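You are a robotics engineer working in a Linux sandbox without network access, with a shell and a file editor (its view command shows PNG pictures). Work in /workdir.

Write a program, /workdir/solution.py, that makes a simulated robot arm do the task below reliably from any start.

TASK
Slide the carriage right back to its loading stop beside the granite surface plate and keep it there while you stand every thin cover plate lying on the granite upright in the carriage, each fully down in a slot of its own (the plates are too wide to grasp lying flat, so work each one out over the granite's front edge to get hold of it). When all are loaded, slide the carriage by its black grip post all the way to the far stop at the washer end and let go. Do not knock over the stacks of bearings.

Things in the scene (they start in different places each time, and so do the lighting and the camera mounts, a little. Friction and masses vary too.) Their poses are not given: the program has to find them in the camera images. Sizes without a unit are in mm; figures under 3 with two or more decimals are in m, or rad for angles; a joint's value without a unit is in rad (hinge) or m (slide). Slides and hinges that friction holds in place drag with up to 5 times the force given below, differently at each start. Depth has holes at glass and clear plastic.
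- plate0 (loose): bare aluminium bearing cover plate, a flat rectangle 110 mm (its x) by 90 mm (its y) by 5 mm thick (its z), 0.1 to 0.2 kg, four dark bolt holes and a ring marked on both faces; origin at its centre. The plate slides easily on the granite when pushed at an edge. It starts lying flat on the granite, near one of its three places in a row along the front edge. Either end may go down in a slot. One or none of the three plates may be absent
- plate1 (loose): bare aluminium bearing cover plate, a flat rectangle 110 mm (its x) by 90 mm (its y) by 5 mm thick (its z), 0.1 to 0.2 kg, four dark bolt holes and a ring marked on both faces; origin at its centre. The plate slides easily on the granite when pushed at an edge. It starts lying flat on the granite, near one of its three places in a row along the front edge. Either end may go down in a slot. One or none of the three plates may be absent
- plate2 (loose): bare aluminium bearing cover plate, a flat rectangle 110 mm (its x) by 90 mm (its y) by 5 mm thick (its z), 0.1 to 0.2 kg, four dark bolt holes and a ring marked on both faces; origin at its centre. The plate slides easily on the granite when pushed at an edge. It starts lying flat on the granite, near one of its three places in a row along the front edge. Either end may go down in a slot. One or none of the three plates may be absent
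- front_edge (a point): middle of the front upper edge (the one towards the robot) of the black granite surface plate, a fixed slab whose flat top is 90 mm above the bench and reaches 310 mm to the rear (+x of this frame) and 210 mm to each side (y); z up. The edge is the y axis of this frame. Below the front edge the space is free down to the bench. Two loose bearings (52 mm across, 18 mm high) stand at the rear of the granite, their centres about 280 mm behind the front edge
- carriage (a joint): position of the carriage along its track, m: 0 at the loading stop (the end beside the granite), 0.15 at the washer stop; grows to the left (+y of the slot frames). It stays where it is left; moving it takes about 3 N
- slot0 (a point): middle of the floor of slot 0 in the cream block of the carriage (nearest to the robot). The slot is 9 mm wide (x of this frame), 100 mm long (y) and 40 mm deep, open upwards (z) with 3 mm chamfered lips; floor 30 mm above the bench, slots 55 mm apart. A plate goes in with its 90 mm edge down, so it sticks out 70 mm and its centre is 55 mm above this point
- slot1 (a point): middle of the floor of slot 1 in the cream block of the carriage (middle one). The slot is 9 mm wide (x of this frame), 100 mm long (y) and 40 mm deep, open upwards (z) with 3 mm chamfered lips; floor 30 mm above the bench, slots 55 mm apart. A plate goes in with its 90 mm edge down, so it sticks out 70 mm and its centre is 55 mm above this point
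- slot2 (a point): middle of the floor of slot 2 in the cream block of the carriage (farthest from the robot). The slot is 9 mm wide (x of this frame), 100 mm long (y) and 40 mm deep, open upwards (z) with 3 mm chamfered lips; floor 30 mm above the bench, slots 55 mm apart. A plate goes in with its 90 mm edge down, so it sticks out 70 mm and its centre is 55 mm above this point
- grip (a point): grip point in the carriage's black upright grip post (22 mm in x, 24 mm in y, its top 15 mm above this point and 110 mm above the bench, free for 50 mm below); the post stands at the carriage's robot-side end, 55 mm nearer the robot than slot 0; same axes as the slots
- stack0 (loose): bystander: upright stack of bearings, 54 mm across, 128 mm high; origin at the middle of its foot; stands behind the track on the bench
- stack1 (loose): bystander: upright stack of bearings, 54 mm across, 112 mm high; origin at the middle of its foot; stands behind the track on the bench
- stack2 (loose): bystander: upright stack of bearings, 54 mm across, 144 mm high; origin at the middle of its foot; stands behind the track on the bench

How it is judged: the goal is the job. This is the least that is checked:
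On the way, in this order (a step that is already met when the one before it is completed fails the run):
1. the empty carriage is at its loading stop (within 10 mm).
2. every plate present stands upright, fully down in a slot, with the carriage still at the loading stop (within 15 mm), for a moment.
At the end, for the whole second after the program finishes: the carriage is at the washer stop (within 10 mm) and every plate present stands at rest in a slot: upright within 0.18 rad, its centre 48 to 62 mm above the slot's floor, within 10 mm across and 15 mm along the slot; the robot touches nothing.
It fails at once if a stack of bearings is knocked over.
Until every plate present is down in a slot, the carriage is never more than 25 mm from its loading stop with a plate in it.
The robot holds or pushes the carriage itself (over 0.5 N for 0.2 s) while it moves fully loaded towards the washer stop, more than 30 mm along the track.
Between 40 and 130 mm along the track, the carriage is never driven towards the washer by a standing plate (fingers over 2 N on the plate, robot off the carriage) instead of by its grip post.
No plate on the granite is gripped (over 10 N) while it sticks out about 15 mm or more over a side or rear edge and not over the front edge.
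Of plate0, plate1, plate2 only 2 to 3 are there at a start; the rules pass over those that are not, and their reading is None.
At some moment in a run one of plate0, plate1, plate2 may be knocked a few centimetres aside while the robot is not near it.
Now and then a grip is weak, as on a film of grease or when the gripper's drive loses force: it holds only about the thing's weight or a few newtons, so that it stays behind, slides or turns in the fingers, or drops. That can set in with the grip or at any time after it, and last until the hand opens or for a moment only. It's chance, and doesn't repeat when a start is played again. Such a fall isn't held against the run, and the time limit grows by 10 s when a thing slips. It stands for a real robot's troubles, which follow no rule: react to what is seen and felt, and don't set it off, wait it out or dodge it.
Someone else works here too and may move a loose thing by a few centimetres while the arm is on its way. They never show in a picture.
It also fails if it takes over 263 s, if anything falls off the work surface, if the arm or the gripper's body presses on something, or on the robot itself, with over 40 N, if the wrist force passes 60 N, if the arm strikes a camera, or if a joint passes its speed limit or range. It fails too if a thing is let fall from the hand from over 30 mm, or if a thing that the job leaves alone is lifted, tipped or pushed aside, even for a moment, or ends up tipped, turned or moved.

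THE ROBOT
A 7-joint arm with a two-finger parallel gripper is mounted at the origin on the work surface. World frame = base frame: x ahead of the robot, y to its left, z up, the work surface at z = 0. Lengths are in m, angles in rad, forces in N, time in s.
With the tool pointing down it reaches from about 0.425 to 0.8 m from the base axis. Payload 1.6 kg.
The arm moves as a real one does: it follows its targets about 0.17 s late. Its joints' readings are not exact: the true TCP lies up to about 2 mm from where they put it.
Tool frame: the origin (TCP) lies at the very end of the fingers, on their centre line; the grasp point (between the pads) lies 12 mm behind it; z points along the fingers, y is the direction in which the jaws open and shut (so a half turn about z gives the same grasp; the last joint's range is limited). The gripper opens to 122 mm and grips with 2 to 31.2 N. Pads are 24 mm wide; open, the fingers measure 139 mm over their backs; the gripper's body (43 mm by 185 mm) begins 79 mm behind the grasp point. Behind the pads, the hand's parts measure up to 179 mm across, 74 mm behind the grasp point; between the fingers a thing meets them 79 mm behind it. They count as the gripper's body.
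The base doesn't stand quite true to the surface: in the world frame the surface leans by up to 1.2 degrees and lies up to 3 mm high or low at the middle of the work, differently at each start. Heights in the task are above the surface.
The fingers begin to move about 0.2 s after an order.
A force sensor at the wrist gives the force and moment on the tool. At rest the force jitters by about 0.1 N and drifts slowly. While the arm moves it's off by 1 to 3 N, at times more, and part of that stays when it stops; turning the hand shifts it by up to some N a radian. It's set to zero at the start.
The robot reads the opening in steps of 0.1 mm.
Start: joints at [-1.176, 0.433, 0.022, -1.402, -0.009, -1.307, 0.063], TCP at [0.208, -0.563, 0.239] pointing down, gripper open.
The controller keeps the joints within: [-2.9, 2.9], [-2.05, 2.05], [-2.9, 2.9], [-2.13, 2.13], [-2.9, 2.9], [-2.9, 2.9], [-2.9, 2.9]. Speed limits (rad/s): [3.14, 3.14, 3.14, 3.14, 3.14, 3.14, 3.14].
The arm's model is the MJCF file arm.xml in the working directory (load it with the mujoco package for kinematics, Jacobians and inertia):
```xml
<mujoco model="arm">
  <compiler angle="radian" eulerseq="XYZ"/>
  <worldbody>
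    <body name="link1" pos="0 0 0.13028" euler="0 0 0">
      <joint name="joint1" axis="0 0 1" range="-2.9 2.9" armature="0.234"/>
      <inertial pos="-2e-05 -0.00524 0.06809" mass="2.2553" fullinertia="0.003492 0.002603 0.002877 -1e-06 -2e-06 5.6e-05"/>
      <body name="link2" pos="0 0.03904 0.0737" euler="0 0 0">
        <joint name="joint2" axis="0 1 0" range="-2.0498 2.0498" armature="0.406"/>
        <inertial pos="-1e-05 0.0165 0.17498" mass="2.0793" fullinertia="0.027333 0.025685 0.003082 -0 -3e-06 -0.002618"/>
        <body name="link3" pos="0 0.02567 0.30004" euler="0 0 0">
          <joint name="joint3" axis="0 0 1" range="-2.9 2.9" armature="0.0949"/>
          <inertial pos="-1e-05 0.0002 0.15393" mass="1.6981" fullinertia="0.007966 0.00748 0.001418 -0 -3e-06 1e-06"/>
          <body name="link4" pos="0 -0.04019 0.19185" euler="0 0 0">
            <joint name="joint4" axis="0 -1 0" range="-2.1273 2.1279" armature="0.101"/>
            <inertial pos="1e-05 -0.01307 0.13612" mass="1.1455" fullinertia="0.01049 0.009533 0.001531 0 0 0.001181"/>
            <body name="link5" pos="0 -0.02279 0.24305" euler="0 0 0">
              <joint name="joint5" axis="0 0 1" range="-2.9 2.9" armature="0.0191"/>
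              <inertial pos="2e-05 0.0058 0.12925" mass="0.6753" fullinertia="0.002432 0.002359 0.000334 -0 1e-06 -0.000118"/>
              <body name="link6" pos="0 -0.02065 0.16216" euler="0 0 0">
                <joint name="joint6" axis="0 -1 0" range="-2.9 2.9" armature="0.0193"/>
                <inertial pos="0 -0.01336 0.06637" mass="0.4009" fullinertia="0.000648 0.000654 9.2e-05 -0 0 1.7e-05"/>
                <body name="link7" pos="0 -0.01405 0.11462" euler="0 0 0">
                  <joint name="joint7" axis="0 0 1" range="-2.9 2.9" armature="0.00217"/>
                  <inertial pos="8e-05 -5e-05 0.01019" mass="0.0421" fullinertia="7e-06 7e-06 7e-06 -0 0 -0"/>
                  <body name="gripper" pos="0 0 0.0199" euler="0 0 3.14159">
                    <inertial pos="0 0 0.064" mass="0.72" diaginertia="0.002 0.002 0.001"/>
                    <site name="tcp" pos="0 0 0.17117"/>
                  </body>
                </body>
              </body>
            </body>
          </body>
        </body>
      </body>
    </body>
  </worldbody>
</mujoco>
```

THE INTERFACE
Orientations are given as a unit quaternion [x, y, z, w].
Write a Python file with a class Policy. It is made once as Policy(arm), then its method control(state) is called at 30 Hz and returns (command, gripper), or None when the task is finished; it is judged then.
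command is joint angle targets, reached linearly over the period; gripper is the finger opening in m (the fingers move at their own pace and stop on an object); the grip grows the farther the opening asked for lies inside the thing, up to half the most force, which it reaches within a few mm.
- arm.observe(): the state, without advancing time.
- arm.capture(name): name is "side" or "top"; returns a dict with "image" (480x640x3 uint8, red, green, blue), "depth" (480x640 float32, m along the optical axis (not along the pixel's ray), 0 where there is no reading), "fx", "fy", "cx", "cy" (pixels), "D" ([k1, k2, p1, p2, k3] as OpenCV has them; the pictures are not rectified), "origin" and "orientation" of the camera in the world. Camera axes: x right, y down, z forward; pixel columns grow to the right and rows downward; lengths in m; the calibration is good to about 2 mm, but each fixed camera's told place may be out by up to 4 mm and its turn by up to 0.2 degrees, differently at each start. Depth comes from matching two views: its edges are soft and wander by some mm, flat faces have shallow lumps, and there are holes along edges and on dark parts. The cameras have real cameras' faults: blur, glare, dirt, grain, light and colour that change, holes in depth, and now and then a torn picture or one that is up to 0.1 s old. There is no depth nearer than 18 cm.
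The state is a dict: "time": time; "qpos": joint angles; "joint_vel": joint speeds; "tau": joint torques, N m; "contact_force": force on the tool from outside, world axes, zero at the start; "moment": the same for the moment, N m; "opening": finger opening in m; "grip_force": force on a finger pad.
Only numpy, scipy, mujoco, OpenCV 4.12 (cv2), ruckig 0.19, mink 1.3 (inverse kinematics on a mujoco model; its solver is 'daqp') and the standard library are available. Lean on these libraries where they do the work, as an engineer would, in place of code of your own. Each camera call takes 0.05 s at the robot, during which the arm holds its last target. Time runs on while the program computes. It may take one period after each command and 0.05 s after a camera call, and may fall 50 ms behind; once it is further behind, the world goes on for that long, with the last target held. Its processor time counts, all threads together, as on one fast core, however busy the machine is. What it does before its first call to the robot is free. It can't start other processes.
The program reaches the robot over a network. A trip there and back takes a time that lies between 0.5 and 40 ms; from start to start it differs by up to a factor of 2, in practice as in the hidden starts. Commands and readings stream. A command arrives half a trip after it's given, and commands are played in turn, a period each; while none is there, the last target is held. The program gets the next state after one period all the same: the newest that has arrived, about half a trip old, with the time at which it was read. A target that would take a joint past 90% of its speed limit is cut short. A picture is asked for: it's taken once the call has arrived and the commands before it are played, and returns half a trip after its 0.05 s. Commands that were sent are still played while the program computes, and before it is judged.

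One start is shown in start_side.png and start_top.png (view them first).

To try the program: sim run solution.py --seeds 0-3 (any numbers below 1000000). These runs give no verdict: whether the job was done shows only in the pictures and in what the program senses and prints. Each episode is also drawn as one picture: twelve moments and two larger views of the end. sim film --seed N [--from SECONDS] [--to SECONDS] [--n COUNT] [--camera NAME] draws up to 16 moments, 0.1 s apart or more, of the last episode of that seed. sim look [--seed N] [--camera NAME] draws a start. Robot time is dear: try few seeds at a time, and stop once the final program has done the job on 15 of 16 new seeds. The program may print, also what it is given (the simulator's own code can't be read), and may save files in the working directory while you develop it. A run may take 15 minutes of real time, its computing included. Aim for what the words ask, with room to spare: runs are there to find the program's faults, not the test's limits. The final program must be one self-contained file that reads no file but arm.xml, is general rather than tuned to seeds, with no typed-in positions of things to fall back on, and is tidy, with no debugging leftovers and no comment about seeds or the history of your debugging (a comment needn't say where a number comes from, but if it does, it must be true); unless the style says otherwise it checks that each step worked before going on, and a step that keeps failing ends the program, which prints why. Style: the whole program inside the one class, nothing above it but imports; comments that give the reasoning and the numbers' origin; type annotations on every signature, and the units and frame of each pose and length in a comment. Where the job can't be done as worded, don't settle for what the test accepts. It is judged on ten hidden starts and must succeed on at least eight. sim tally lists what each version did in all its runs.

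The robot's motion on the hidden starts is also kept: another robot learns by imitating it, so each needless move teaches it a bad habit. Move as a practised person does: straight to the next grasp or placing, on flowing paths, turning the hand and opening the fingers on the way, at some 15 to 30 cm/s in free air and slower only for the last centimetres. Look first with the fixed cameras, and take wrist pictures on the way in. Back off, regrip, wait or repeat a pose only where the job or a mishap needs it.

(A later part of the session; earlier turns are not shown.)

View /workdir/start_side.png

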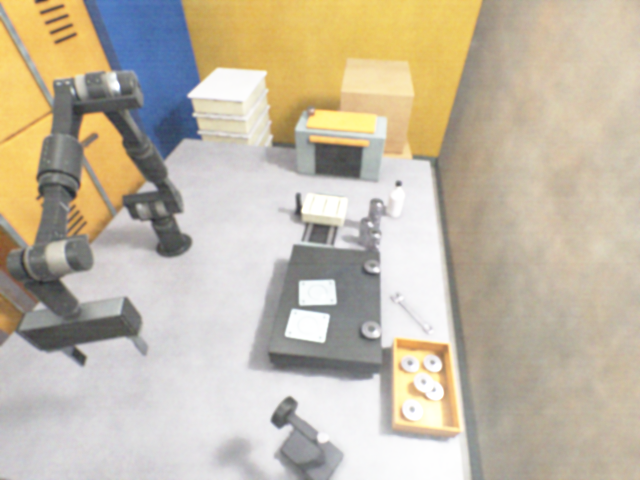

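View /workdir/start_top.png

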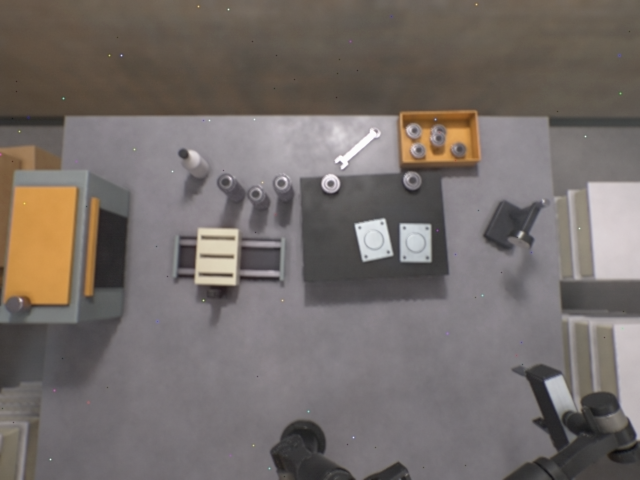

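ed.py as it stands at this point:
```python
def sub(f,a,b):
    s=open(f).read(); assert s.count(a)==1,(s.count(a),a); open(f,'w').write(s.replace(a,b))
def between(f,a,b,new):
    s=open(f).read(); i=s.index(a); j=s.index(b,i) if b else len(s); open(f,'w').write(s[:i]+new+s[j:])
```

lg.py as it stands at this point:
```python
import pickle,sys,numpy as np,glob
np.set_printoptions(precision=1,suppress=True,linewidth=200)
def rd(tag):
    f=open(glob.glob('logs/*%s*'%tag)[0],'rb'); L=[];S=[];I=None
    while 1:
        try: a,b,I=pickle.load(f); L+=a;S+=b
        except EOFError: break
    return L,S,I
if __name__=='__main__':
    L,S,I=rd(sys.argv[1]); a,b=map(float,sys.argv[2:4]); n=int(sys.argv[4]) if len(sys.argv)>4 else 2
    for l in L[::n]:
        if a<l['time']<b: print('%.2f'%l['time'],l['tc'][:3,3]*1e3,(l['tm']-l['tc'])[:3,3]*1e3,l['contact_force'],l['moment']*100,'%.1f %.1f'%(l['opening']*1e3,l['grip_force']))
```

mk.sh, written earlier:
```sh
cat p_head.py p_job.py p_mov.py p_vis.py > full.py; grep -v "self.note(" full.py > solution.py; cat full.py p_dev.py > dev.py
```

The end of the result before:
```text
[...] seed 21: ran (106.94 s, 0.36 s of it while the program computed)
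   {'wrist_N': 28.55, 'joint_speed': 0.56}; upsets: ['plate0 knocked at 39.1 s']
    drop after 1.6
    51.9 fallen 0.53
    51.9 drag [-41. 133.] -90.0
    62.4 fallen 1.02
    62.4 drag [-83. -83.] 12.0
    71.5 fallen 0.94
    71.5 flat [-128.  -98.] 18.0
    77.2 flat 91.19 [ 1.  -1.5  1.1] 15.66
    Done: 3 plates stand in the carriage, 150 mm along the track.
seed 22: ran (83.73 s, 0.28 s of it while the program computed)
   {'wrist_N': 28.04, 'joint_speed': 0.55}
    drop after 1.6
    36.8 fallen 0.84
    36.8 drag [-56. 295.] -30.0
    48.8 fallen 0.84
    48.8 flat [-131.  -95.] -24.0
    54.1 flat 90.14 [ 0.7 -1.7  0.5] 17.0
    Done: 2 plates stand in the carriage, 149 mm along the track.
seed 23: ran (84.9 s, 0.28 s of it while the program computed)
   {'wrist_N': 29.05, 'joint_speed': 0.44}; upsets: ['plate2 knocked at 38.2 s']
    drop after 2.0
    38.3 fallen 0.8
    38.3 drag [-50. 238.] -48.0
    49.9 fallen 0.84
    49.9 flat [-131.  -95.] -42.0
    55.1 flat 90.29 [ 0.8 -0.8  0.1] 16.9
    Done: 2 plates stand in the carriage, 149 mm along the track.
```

```bash
cd /workdir; mv logs/* /tmp/old/; wc -l solution.py; awk 'length>120' solution.py; sed -n 1,100p solution.py; sed -n '/--- moving/,/def _match_plate/p' solution.py
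```

```text
859 solution.py
from typing import Any, Callable, Generator, Optional

import cv2
import mink
import mujoco
import numpy as np
from scipy import ndimage, optimize
from scipy.spatial.transform import Rotation


class Policy:
    """Load the cover plates into the carriage and send it to the washer.

    Each plate is pushed out over the granite's front edge with two fingertips, pinched by the
    overhang, swung upright and lowered into a slot.

    Lengths are in m, angles in rad, forces in N, times in s. A pose is a 4x4 matrix, and unless a
    comment says otherwise it is given in the bench frame: z = 0 is the bench top, z its normal, and
    x, y are those of the robot's base, tilted along with it. Other frames:
      edge     middle of the granite's front upper edge; x to the rear, y to the left, z up
      block    mouth of the carriage's middle slot; x away from the robot, y to the washer, z up
      plate    centre of a plate; x along its length, away from the end that is gripped, z its normal
      tool     at the fingertips; z along the fingers, y across the jaws
    """

    # One step of the job: a generator that yields once per control period.
    Step = Generator[None, None, Any]
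    # One leg of a move: tool pose to reach, tool speed (m/s), finger opening on the way (m).
    Leg = tuple[np.ndarray, float, float]

    # Sizes from the task (m).
    RATE = 30  # Hz
    GRANITE_TOP = 0.090  # above the bench
    GRANITE_HALF = (0.155, 0.210)  # half sizes along the edge frame's x, y
    PLATE_HALF = (0.055, 0.045)  # half sizes along the plate frame's x, y
    PLATE_THICK = 0.005
    BLOCK_TOP = 0.070  # above the bench
    SLOT_DEPTH = 0.040
    SLOT_PITCH = 0.055
    POST = (-0.110, 0.0, 0.025)  # grip point, block frame
    TRAVEL = 0.150  # from the loading stop to the washer stop
    PAD = 0.012  # half a pad's width, and also from the fingertips back to the grasp point

    # Sizes measured in the top camera's depth pictures (m).
    BLOCK_SIZE = (0.165, 0.120)  # along the block frame's x, y
    STOP_TOP = 0.025  # the track's end stops, above the bench
    STOPS = (-0.080, 0.248)  # the ridges of the two end stops: y in the block frame at the loading stop

    ARM_ABOVE = 0.165  # height above the bench from which a thing over the carriage can only be the arm

    # This overhang leaves the plate's centre 15 mm inside the edge, and the inset puts the whole pad on it.
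    OVERHANG, INSET = 0.040, 0.018
    # With upright jaws the gripper's 185 mm body would scrape the bench. Pitching the hand, and with it
    # the plate about its rear edge, by this much (rad) lifts the body some 15 mm clear.
    PITCH = np.radians(8)
    # Openings (m): around the post, for pushing and pinching a plate, and between standing plates.
    POST_OPEN, PLATE_OPEN, SLOT_OPEN = 0.050, 0.055, 0.030
    # Tool speeds (m/s): free air, close to things, and feeling for contact.
    FAST, NEAR, FEEL = 0.28, 0.12, 0.02
    TRIES = 4  # of any one step, before the program gives up

    def __init__(self, arm: Any) -> None:
        self.arm = arm
        self.kinematics = mink.Configuration(mujoco.MjModel.from_xml_path("arm.xml"))
        self.reach = mink.FrameTask("tcp", "site", position_cost=1.0, orientation_cost=0.3, lm_damping=0.01)
        # The spare joint is spent on keeping joint 3 straight, so the elbow stays up and poses repeat.
        self.posture = mink.PostureTask(self.kinematics.model, cost=np.array([0, 0, 0.02, 0, 0, 0, 0]) + 1e-4)
        self.posture.set_target(np.zeros(7))
        self.limits = [mink.ConfigurationLimit(self.kinematics.model)]

        self.rays: Optional[np.ndarray] = None  # each pixel's ray at depth 1, camera frame
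        self.eye = np.eye(4)  # pose of the camera
        self.bench = np.eye(4)  # the bench frame in the world; the arm corrects it by touch
        self.edge = np.eye(4)  # pose of the edge frame
        self.block = np.eye(4)  # pose of the block frame
        self.home = np.eye(4)  # pose of the block frame at the loading stop
        self.slots = ["empty"] * 3  # what each slot holds, as _read_slot names it
        self.felt_post = self.felt_granite = False  # which corrections by touch have been made

        self.way_out: list[Policy.Leg] = []  # legs that free the hand; the next move begins with them
        self.state: dict = {}
        self.joints = np.zeros(7)  # last joint targets (rad)
        self.opening = 0.0  # last opening asked for (m)
        self.job = self._job()

    def control(self, state: dict) -> Optional[tuple[np.ndarray, float]]:
        """Run the job for one period: joint targets (rad) and opening (m), or None at the end."""
        if not self.state:
            self.joints, self.opening = np.array(state["qpos"]), state["opening"]
        self.state = state
        try:
            next(self.job)
        except StopIteration:
            return None
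        except RuntimeError as reason:
            print(f"Stopped at {state['time']:.1f} s: {reason}")
            return None
        return self.joints, self.opening

    # ------------------------------------------------------------------ the job
    # ------------------------------------------------------------------ moving

    @staticmethod
    def _local(frame: np.ndarray, pose: np.ndarray) -> np.ndarray:
        """The pose in the given frame; both come in the same parent frame."""
        return np.linalg.inv(frame) @ pose

    @staticmethod
    def _hand(tip: np.ndarray, along: np.ndarray, across: np.ndarray) -> np.ndarray:
        """Tool pose from the fingertips' place (m) and the unit z and y axes, all in one frame."""
        pose = np.eye(4)
        pose[:3] = np.c_[np.cross(across, along), across, along, tip]
        return pose

    def _down(self, frame: np.ndarray, x: float, y: float, z: float) -> np.ndarray:
        """Tool pose pointing down at x, y, z (m) of a level frame, with the jaws along that frame's y."""
        return frame @ self._hand(np.array([x, y, z]), np.array([0, 0, -1.0]), np.array([0, -1.0, 0]))

    def _rise(self, height: float, opening: float) -> Leg:
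        """The leg straight up by height (m) from the last target, at this opening (m)."""
        return self._flat(0, 0, 0, height) @ self._pose(self.joints), 0.2, opening

    def _pose(self, joints: np.ndarray) -> np.ndarray:
        """Tool pose at these joint angles (rad)."""
        self.kinematics.update(joints)
        return self._local(self.bench, self.kinematics.get_transform_frame_to_world("tcp", "site").as_matrix())

    def _tool_in(self, frame: np.ndarray) -> np.ndarray:
        """Where the joints' readings put the fingertips (m) in a frame."""
        return self._local(frame, self._pose(self.state["qpos"]))[:3, 3]

    def _solve(self, pose: np.ndarray, start: np.ndarray) -> np.ndarray:
        """Joint angles (rad) that come nearest to a tool pose, going on from start."""
        self.kinematics.update(start)
        self.reach.set_target(mink.SE3.from_matrix(self.bench @ pose))
        for _ in range(30):
            change = mink.solve_ik(self.kinematics, [self.reach, self.posture], 1.0, "daqp", 1e-5, limits=self.limits)
            size = abs(change).max()
            self.kinematics.integrate_inplace(change / max(1.0, size / 0.3), 1.0)  # short steps stay on one branch
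            if size < 2e-4:
                break
        return self.kinematics.q.copy()

    def _move(self, legs: list[Leg], stop: Optional[Callable[[], bool]] = None) -> Step:
        """Flow through the way out and the legs without halting; True if stop() cut the move short."""
        knots, times, openings = [self.joints], [0.0], [self.opening]
        start = self._pose(self.joints)
        legs, self.way_out = self.way_out + legs, []
        for pose, speed, opening in legs:
            shift = pose[:3, 3] - start[:3, 3]
            turn = Rotation.from_matrix(start[:3, :3].T @ pose[:3, :3]).as_rotvec()
            # Knots 30 mm or 0.2 rad apart keep the tool within a millimetre or so of the straight line.
            count = int(max(np.linalg.norm(shift) / 0.03, np.linalg.norm(turn) / 0.2)) + 1
            for share in np.arange(1, count + 1) / count:
                between = start.copy()
                between[:3, 3] += share * shift
                between[:3, :3] = start[:3, :3] @ Rotation.from_rotvec(share * turn).as_matrix()
                knots.append(self._solve(between, knots[-1]))
                # No joint is asked for more than 1.3 rad/s, well under half its limit.
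                times.append(times[-1] + max(np.linalg.norm(shift) / count / speed,
                                             abs(knots[-1] - knots[-2]).max() / 1.3, 1e-3))
                openings.append(opening)
            if np.linalg.norm(self._pose(knots[-1])[:3, 3] - pose[:3, 3]) > 0.015:
                raise RuntimeError(f"the arm cannot reach {pose[:3, 3].round(3)}")
            start = pose
        # Averaging over half a second rounds the corners and eases the start and the stop.
        window = np.hanning(self.RATE // 2 + 2)[1:-1]
        lead = len(window) // 2
        clock = np.arange(1 - lead, np.ceil(times[-1] * self.RATE) + lead + 1) / self.RATE
        path = np.array([np.interp(clock, times, angles) for angles in np.array(knots).T]).T
        path = ndimage.convolve1d(path, window / window.sum(), axis=0, mode="nearest")
        for now, joints in zip(clock, path):
            if stop is not None and stop():
                return True
            self.joints = joints
            self.opening = openings[min(np.searchsorted(times, now), len(times) - 1)]
            yield
        return False

    def _bump(self, below: float) -> Callable[[], bool]:
        """A test for a descent: has the tool, once under this height (m), been stopped from beneath?"""
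        heights: list[float] = []
        forces: list[float] = []

        def bumped() -> bool:
            heights.append(self._pose(self.state["qpos"])[2, 3])
            forces.append(self.state["contact_force"][2])
            # The force reading wanders by 1 to 3 N in motion, so the tool must have stalled as well.
            return (len(heights) > 8 and heights[-1] < below and abs(heights[-3] - heights[-1]) < 0.0005
                    and forces[-1] - np.median(forces[-20:-4]) > 2.5)
        return bumped

    def _settle(self, within: float) -> Step:
        """Let the arm, which runs late, come this near (m) to its target; half a second at most."""
        target = self._pose(self.joints)
        for _ in range(self.RATE // 2):
            if np.linalg.norm(self._tool_in(target)) < within:
                return
            yield

    def _fingers(self, opening: float) -> Step:
        """Ask for an opening (m) and wait until the fingers have reached it or stopped on something."""
        self.opening = opening
        trail = []
        for tick in range(2 * self.RATE):
            yield
            trail.append(self.state["opening"])
            # The fingers start 0.2 s late, so stillness means nothing before 0.4 s.
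            stopped = tick > 0.4 * self.RATE and np.ptp(trail[-3:]) < 0.0003
            if stopped or (opening > 0 and abs(trail[-1] - opening) < 0.004):
                return

    # ------------------------------------------------------------------ seeing

    @staticmethod
    def _flat(x: float, y: float, yaw: float = 0.0, z: float = 0.0) -> np.ndarray:
        """The 4x4 pose of a level frame at x, y, z (m), turned by yaw (rad), in its parent frame."""
        c, s = np.cos(yaw), np.sin(yaw)
        return np.array([[c, -s, 0, x], [s, c, 0, y], [0, 0, 1, z], [0, 0, 0, 1.0]])

    @staticmethod
    def _yaw(pose: np.ndarray) -> float:
        """Heading (rad) of a pose's x axis in its parent frame."""
        return float(np.arctan2(pose[1, 0], pose[0, 0]))

    def _look(self, frames: int = 1) -> dict:
        """A view from the top camera; the median of several frames removes grain and a torn picture.

        The side camera is not used: it looks at the granite at a slant and is often blinded by glare.
        """
        shots = [self.arm.capture("top") for _ in range(frames)]
        shot = shots[0]
        lens = np.array([[shot["fx"], 0, shot["cx"]], [0, shot["fy"], shot["cy"]], [0, 0, 1]])
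        # The darkest colour is the last to burn out on the cream block, and is free of tinted lens flare.
        shade = np.sort([np.min(cv2.split(s["image"]), axis=0) for s in shots], axis=0)[frames // 2]
        depth = np.sort([s["depth"] for s in shots], axis=0)[frames // 2]
        depth = np.where(depth > 0, depth, np.float32("nan"))
        if self.rays is None:
            xy = cv2.initInverseRectificationMap(lens, shot["D"], None, np.eye(3), depth.shape[::-1], cv2.CV_32FC1)
            self.rays = np.dstack([*xy, np.ones_like(depth)])
            mount = np.eye(4)  # pose of the camera in the world
            mount[:3] = np.c_[Rotation.from_quat(shot["orientation"]).as_matrix(), shot["origin"]]
            self.bench = self._fit_bench(self.rays * depth[..., None], mount)
            self.eye = self._local(self.bench, mount)
        height = depth * (self.rays @ np.float32(self.eye[2, :3])) + np.float32(self.eye[2, 3])
        return {"lens": lens, "warp": shot["D"], "shade": np.float32(shade), "height": height}

    def _fit_bench(self, cloud: np.ndarray, mount: np.ndarray) -> np.ndarray:
        """The bench frame in the world, from a camera's points (m, camera frame) and its world pose."""
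        points = cloud[::3, ::3].reshape(-1, 3) @ mount[:3, :3].T + mount[:3, 3]
        # Within the arm's reach, a lean of 1.2 degrees keeps the bench within 30 mm of z = 0.
        points = points[(points[:, 0] > 0.15) & (np.hypot(*points[:, :2].T) < 0.95) & (abs(points[:, 2]) < 0.03)]
        terms = np.c_[points[:, :2], np.ones(len(points))]
        keep = np.ones(len(points), bool)
        for band in (0.012, 0.008, 0.005, 0.005):  # m; the last is twice the depth noise
            plane = np.linalg.lstsq(terms[keep], points[keep, 2], rcond=None)[0]
            keep = abs(terms @ plane - points[:, 2]) < band
        bench = self._flat(0, 0, 0, plane[2])
        bench[:3, :3] = Rotation.from_rotvec([plane[1], -plane[0], 0]).as_matrix()
        return bench

    def _rectify(self, view: dict, pose: np.ndarray, half: tuple[float, float],
                 step: float) -> tuple[np.ndarray, np.ndarray]:
        """Shade and height (m above the bench, NaN if unknown) seen through a grid of points.

        The grid lies in the xy plane of pose (bench frame), centred on it, reaches half (m) each
        way and has a pitch of step (m); rows run along x, columns along y.
        """
        rows, cols = (round(h / step) for h in half)
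        grid = np.array([[0, step, -rows * step], [step, 0, -cols * step], [0, 0, 0], [0, 0, 1]])
        to_camera = (self._local(self.eye, pose) @ grid)[:3]
        u, v = cv2.initUndistortRectifyMap(view["lens"], view["warp"], None, np.linalg.inv(to_camera),
                                           (2 * cols + 1, 2 * rows + 1), cv2.CV_32FC1)
        return (cv2.remap(view["shade"], u, v, cv2.INTER_CUBIC),
                cv2.remap(view["height"], u, v, cv2.INTER_NEAREST))

    def _fit_edges(self, view: dict, pose: np.ndarray, half: tuple[float, float], rows: list[float],
                   signal: Callable[[np.ndarray, np.ndarray], np.ndarray], faint: float) -> tuple[np.ndarray, float]:
        """Refine pose (bench frame) so that rectangles lie on the edges where signal falls outwards.

        The rectangles have half sizes half (m) and centres at x = rows (m) in that pose. signal maps
        shade and height to a picture, NaN where it is not to be trusted; a fall of less than faint per
        mm is no edge. Also returns the share of the outline that was found in place.
        """
        mm, reach, strip = 0.001, 7, 5  # grid pitch (m); search range and half strip length (cells)
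        extent = (max(map(abs, rows)) + half[0] + 0.012, half[1] + 0.012)
        across = np.arange(-reach, reach + 1)
        found = 0.0
        for _ in range(2):
            picture = signal(*self._rectify(view, pose, extent, mm))
            middle = np.array(picture.shape) // 2
            terms, shifts, weights = [], [], []
            for axis in (0, 1):
                slope = np.gradient(cv2.GaussianBlur(picture, (3, 3), 0), axis=axis)
                spots = np.arange(strip, half[1 - axis] / mm - strip + 1, 2 * strip)
                spots = np.r_[-spots, spots] if len(spots) else np.zeros(1)
                width = min(strip, int(half[1 - axis] / mm / 2))
                for row, side, spot in ((r, s, p) for r in rows for s in (-1, 1) for p in spots):
                    normal = np.eye(2)[axis] * side
                    point = np.array([row / mm, 0]) + normal * half[axis] / mm + np.eye(2)[1 - axis] * spot
                    cell = np.round(point).astype(int)
                    at = cell + middle
                    patch = np.moveaxis(slope, axis, 0)[at[axis] + side * across,
                                                        at[1 - axis] - width:at[1 - axis] + width + 1]
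                    fall = np.nan_to_num(-side * patch.mean(axis=1), nan=np.inf)
                    peak = fall.max()
                    seen = faint < peak < np.inf and 0 < fall.argmax() < 2 * reach
                    top = np.clip(fall - 0.6 * peak, 0, None) if seen else np.ones(len(across))
                    terms.append([*normal, point[0] * normal[1] - point[1] * normal[0], 1])
                    shifts.append(top @ across / top.sum() + normal @ (cell - point))
                    weights.append(peak if seen else 0.0)
            terms, shifts, weights = np.array(terms), np.array(shifts), np.array(weights)
            if np.count_nonzero(weights) < 8:
                return pose, 0.0
            weights = np.clip(weights / np.median(weights[weights > 0]), 0, 1) ** 2
            # Unknowns: x, y, turn, and the amount by which glare and blur swell the outline.
            fit = optimize.least_squares(lambda p: weights * (terms @ p - shifts), np.zeros(4),
                                         lambda p: weights[:, None] * terms, loss="soft_l1", x_scale="jac").x
            pose = pose @ self._flat(fit[0] * mm, fit[1] * mm, fit[2])
            found = float(np.mean((weights > 0.1) & (abs(terms @ fit - shifts) < 2.5)))
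        return pose, found

    def _find_slab(self, view: dict, top: float, size: np.ndarray) -> Optional[np.ndarray]:
        """Rough pose (bench frame) of the level face at height top (m) that measures size (m, x by y)."""
        step, reach = 0.003, 0.9  # m; the grid covers all that the arm can reach ahead of it
        _, height = self._rectify(view, self._flat(reach / 2, 0, 0, top), (reach / 2, reach), step)
        level = (abs(height - top) < 0.009).astype(np.uint8)
        level = cv2.morphologyEx(level, cv2.MORPH_OPEN, np.ones((3, 3), np.uint8))
        level = cv2.morphologyEx(level, cv2.MORPH_CLOSE, np.ones((7, 7), np.uint8))
        level = cv2.morphologyEx(level, cv2.MORPH_OPEN, np.ones((9, 9), np.uint8))
        best, misfit = None, 0.05
        for outline in cv2.findContours(level, cv2.RETR_EXTERNAL, cv2.CHAIN_APPROX_SIMPLE)[0]:
            corners = cv2.boxPoints(cv2.minAreaRect(outline))[:, ::-1] * step - (0, reach)
            ahead, aside = sorted(np.diff(corners[:3], axis=0), key=lambda e: abs(e[1]) / (np.hypot(*e) + 1e-9))
            error = abs(np.hypot(*ahead) - size[0]) + abs(np.hypot(*aside) - size[1])
            if error < misfit:
                best, misfit = self._flat(*corners.mean(axis=0), np.arctan(ahead[1] / ahead[0]), top), error
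        return best

    def _fit_granite(self, view: dict, rough: np.ndarray) -> tuple[np.ndarray, float]:
        """Pose of the middle of the granite's top (bench frame) from its outline in depth."""
        def solid(shade: np.ndarray, height: np.ndarray) -> np.ndarray:
            known = np.isfinite(height)
            level = np.clip(np.nan_to_num(height), self.GRANITE_TOP - 0.04, self.GRANITE_TOP)
            return cv2.blur(level * known, (7, 7)) / np.maximum(cv2.blur(np.float32(known), (7, 7)), 1e-3)
        return self._fit_edges(view, rough, self.GRANITE_HALF, [0.0], solid, 0.001)

    def _fit_slots(self, view: dict, rough: np.ndarray, slots: list[int]) -> tuple[np.ndarray, float]:
        """Pose of the mouth of the middle slot (bench frame) from the three dark lines on the block."""
        def dark(shade: np.ndarray, height: np.ndarray) -> np.ndarray:
            return np.where(height > self.BLOCK_TOP + 0.02, np.float32("nan"), -shade)
        return self._fit_edges(view, rough, (0.005, 0.050), [(s - 1) * self.SLOT_PITCH for s in slots], dark, 1.0)

    def _track_position(self, view: dict) -> float:
        """How far (m) the empty carriage stands from its loading stop, from the two end stops' ridges."""
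        step = 0.001
        level = self.block @ self._flat(0, 0, 0, self.STOP_TOP - self.BLOCK_TOP)
        _, height = self._rectify(view, level, (0.025, 0.28), step)  # the strip between the rails
        likeness = ndimage.gaussian_filter1d(-abs(np.median(np.nan_to_num(height), axis=0) - self.STOP_TOP), 3)
        positions = np.arange(-0.01, self.TRAVEL + 0.01, step)
        score = sum(likeness[len(likeness) // 2 + np.round((stop - positions) / step).astype(int)]
                    for stop in self.STOPS)
        return float(positions[score.argmax()])

    def _read_slot(self, view: dict, slot: int) -> str:
        """Whether a slot is "empty" (a groove in depth), "filled" (a thin ridge) or "covered"."""
        # The grid runs through the middle of the part of a plate that sticks out.
        _, height = self._rectify(view, self._mouth(slot) @ self._flat(0, 0, 0, 0.035), (0.030, 0.030), 0.002)
        if (height[6:-6] > self.ARM_ABOVE).any():
            return "hidden"
        rise = np.where(height > self.ARM_ABOVE, 0, height - self.BLOCK_TOP)
        line, flanks = rise[8:-8], np.r_[rise[:4], rise[-4:]]  # within 14 mm of the slot; 24 to 30 mm from it
        ridge = np.mean((line > 0.018).any(axis=0))
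        groove = np.mean((line < -0.010).any(axis=0))
        if groove > 0.6 and ridge < 0.2:
            return "empty"
        # Depth has holes all along a plate's thin edge, so a part of the ridge is enough.
        return "filled" if ridge > 0.25 and np.mean(flanks > 0.012) < 0.2 else "covered"

    def _match_plate(self, vote: np.ndarray, step: float) -> tuple[np.ndarray, np.ndarray]:
mv: cannot stat 'logs/*': No such file or directory
```

```bash
cd /workdir; python - <<'E'
from ed import *
between('p_vis.py','    def _read_slot(','    def _match_plate','''    def _read_slot(self, view: dict, slot: int) -> str:
        """Whether a slot is "empty" (a groove in depth), "filled" (a thin ridge), "covered" or "hidden"."""
        # The grid runs through the middle of the part of a plate that sticks out.
        _, height = self._rectify(view, self._mouth(slot) @ self._flat(0, 0, 0, 0.035), (0.030, 0.030), 0.002)
        if (height[6:-6] > self.ARM_ABOVE).any():
            return "hidden"
        rise = np.where(height > self.ARM_ABOVE, 0, height - self.BLOCK_TOP)
        line, flanks = rise[8:-8], np.r_[rise[:4], rise[-4:]]  # within 14 mm of the slot; 24 to 30 mm from it
        # Shares of the slot's length. Depth has holes along a plate's thin edge and in glare, so a part will do.
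        ridge, groove, holes = (np.mean(sign.any(axis=0)) for sign in (line > 0.018, line < -0.010, np.isnan(line)))
        self.note('read', ridge, groove, holes, np.mean(flanks > 0.012)) if 0 else 0
        if groove > 0.4 and ridge < 0.2:
            return "empty"
        if ridge > 0.25:
            return "filled" if np.mean(flanks > 0.012) < 0.2 else "covered"
        return "hidden" if holes > 0.4 else "covered"

''')
sub('p_vis.py','from the three dark lines on the block.','from the dark lines of these slots.')
sub('p_vis.py','''            picture = signal(*self._rectify(view, pose, extent, mm))
''','''            # Each 10 mm strip of each side says how far outwards its edge lies, as one linear equation.
            picture = signal(*self._rectify(view, pose, extent, mm))
''')
sub('p_vis.py','''        level = cv2.morphologyEx(level, cv2.MORPH_OPEN, np.ones((3, 3), np.uint8))
''','''        # Drop specks, bridge slots and holes, then cut off what is thinner than the face could be.
        level = cv2.morphologyEx(level, cv2.MORPH_OPEN, np.ones((3, 3), np.uint8))
''')
sub('p_vis.py','best, misfit = None, 0.05','best, misfit = None, 0.05  # m, summed over both sides')
sub('p_vis.py','''        step = 0.001
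        level''','''        step = 0.001  # m
        level''')
sub('p_head.py','''    # Sizes from the task (m).
    RATE = 30  # Hz
''','''    RATE = 30  # Hz, of the calls to control

    # Sizes from the task (m).
''')
sub('p_head.py','''    # Sizes measured in the top camera's depth pictures (m).''','''    # Sizes of the carriage and its track, measured in the top camera's depth pictures (m).''')
E
sh mk.sh; cat > an10.py <<'E'
from lg import *
import os; os.rmdir('logs'); os.symlink('/tmp/old','logs')
try:
  exec(open('full.py').read().replace(" if 0 else 0",""))
  R=[]
  Policy.note=lambda s,*a: R.append(a[1:]) if a[0]=='read' else 0
  class A:
    def capture(s,n):
        if s.c is None: s.i+=1; return S[s.i%3][2]
        return s.c
  for f in sorted(glob.glob('logs/1[89]*')):
    L,S,I=rd(f[5:]); a=A();a.i=0;P=Policy(a);a.c=None;P._survey(); P.block=P.home.copy()
    for t,n,c in S[3:]: a.c=c; P._take_stock(P._look())
finally: os.remove('logs'); os.mkdir('logs')
R=np.array(R); np.set_printoptions(precision=2)
f=R[:,0]>.25; e=(R[:,1]>.4)&(R[:,0]<.2)
print('filled',f.sum(),np.percentile(R[f],[0,2,50,98,100],axis=0)); print('empty',e.sum(),np.percentile(R[e],[0,2,50,100],axis=0)); print(R[~f&~e])
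E
python an10.py; sed -i "/self.note('read'/d" p_vis.py; sh mk.sh; python -m pyflakes solution.py 2>&1 | head
```

```text
filled 206 [[0.55 0.   0.03 0.  ]
 [0.74 0.   0.13 0.  ]
 [1.   0.23 0.55 0.  ]
 [1.   0.71 0.97 0.03]
 [1.   0.84 1.   0.09]]
empty 319 [[0.   0.45 0.   0.  ]
 [0.   0.58 0.   0.  ]
 [0.   1.   0.16 0.  ]
 [0.   1.   1.   0.  ]]
[]
```

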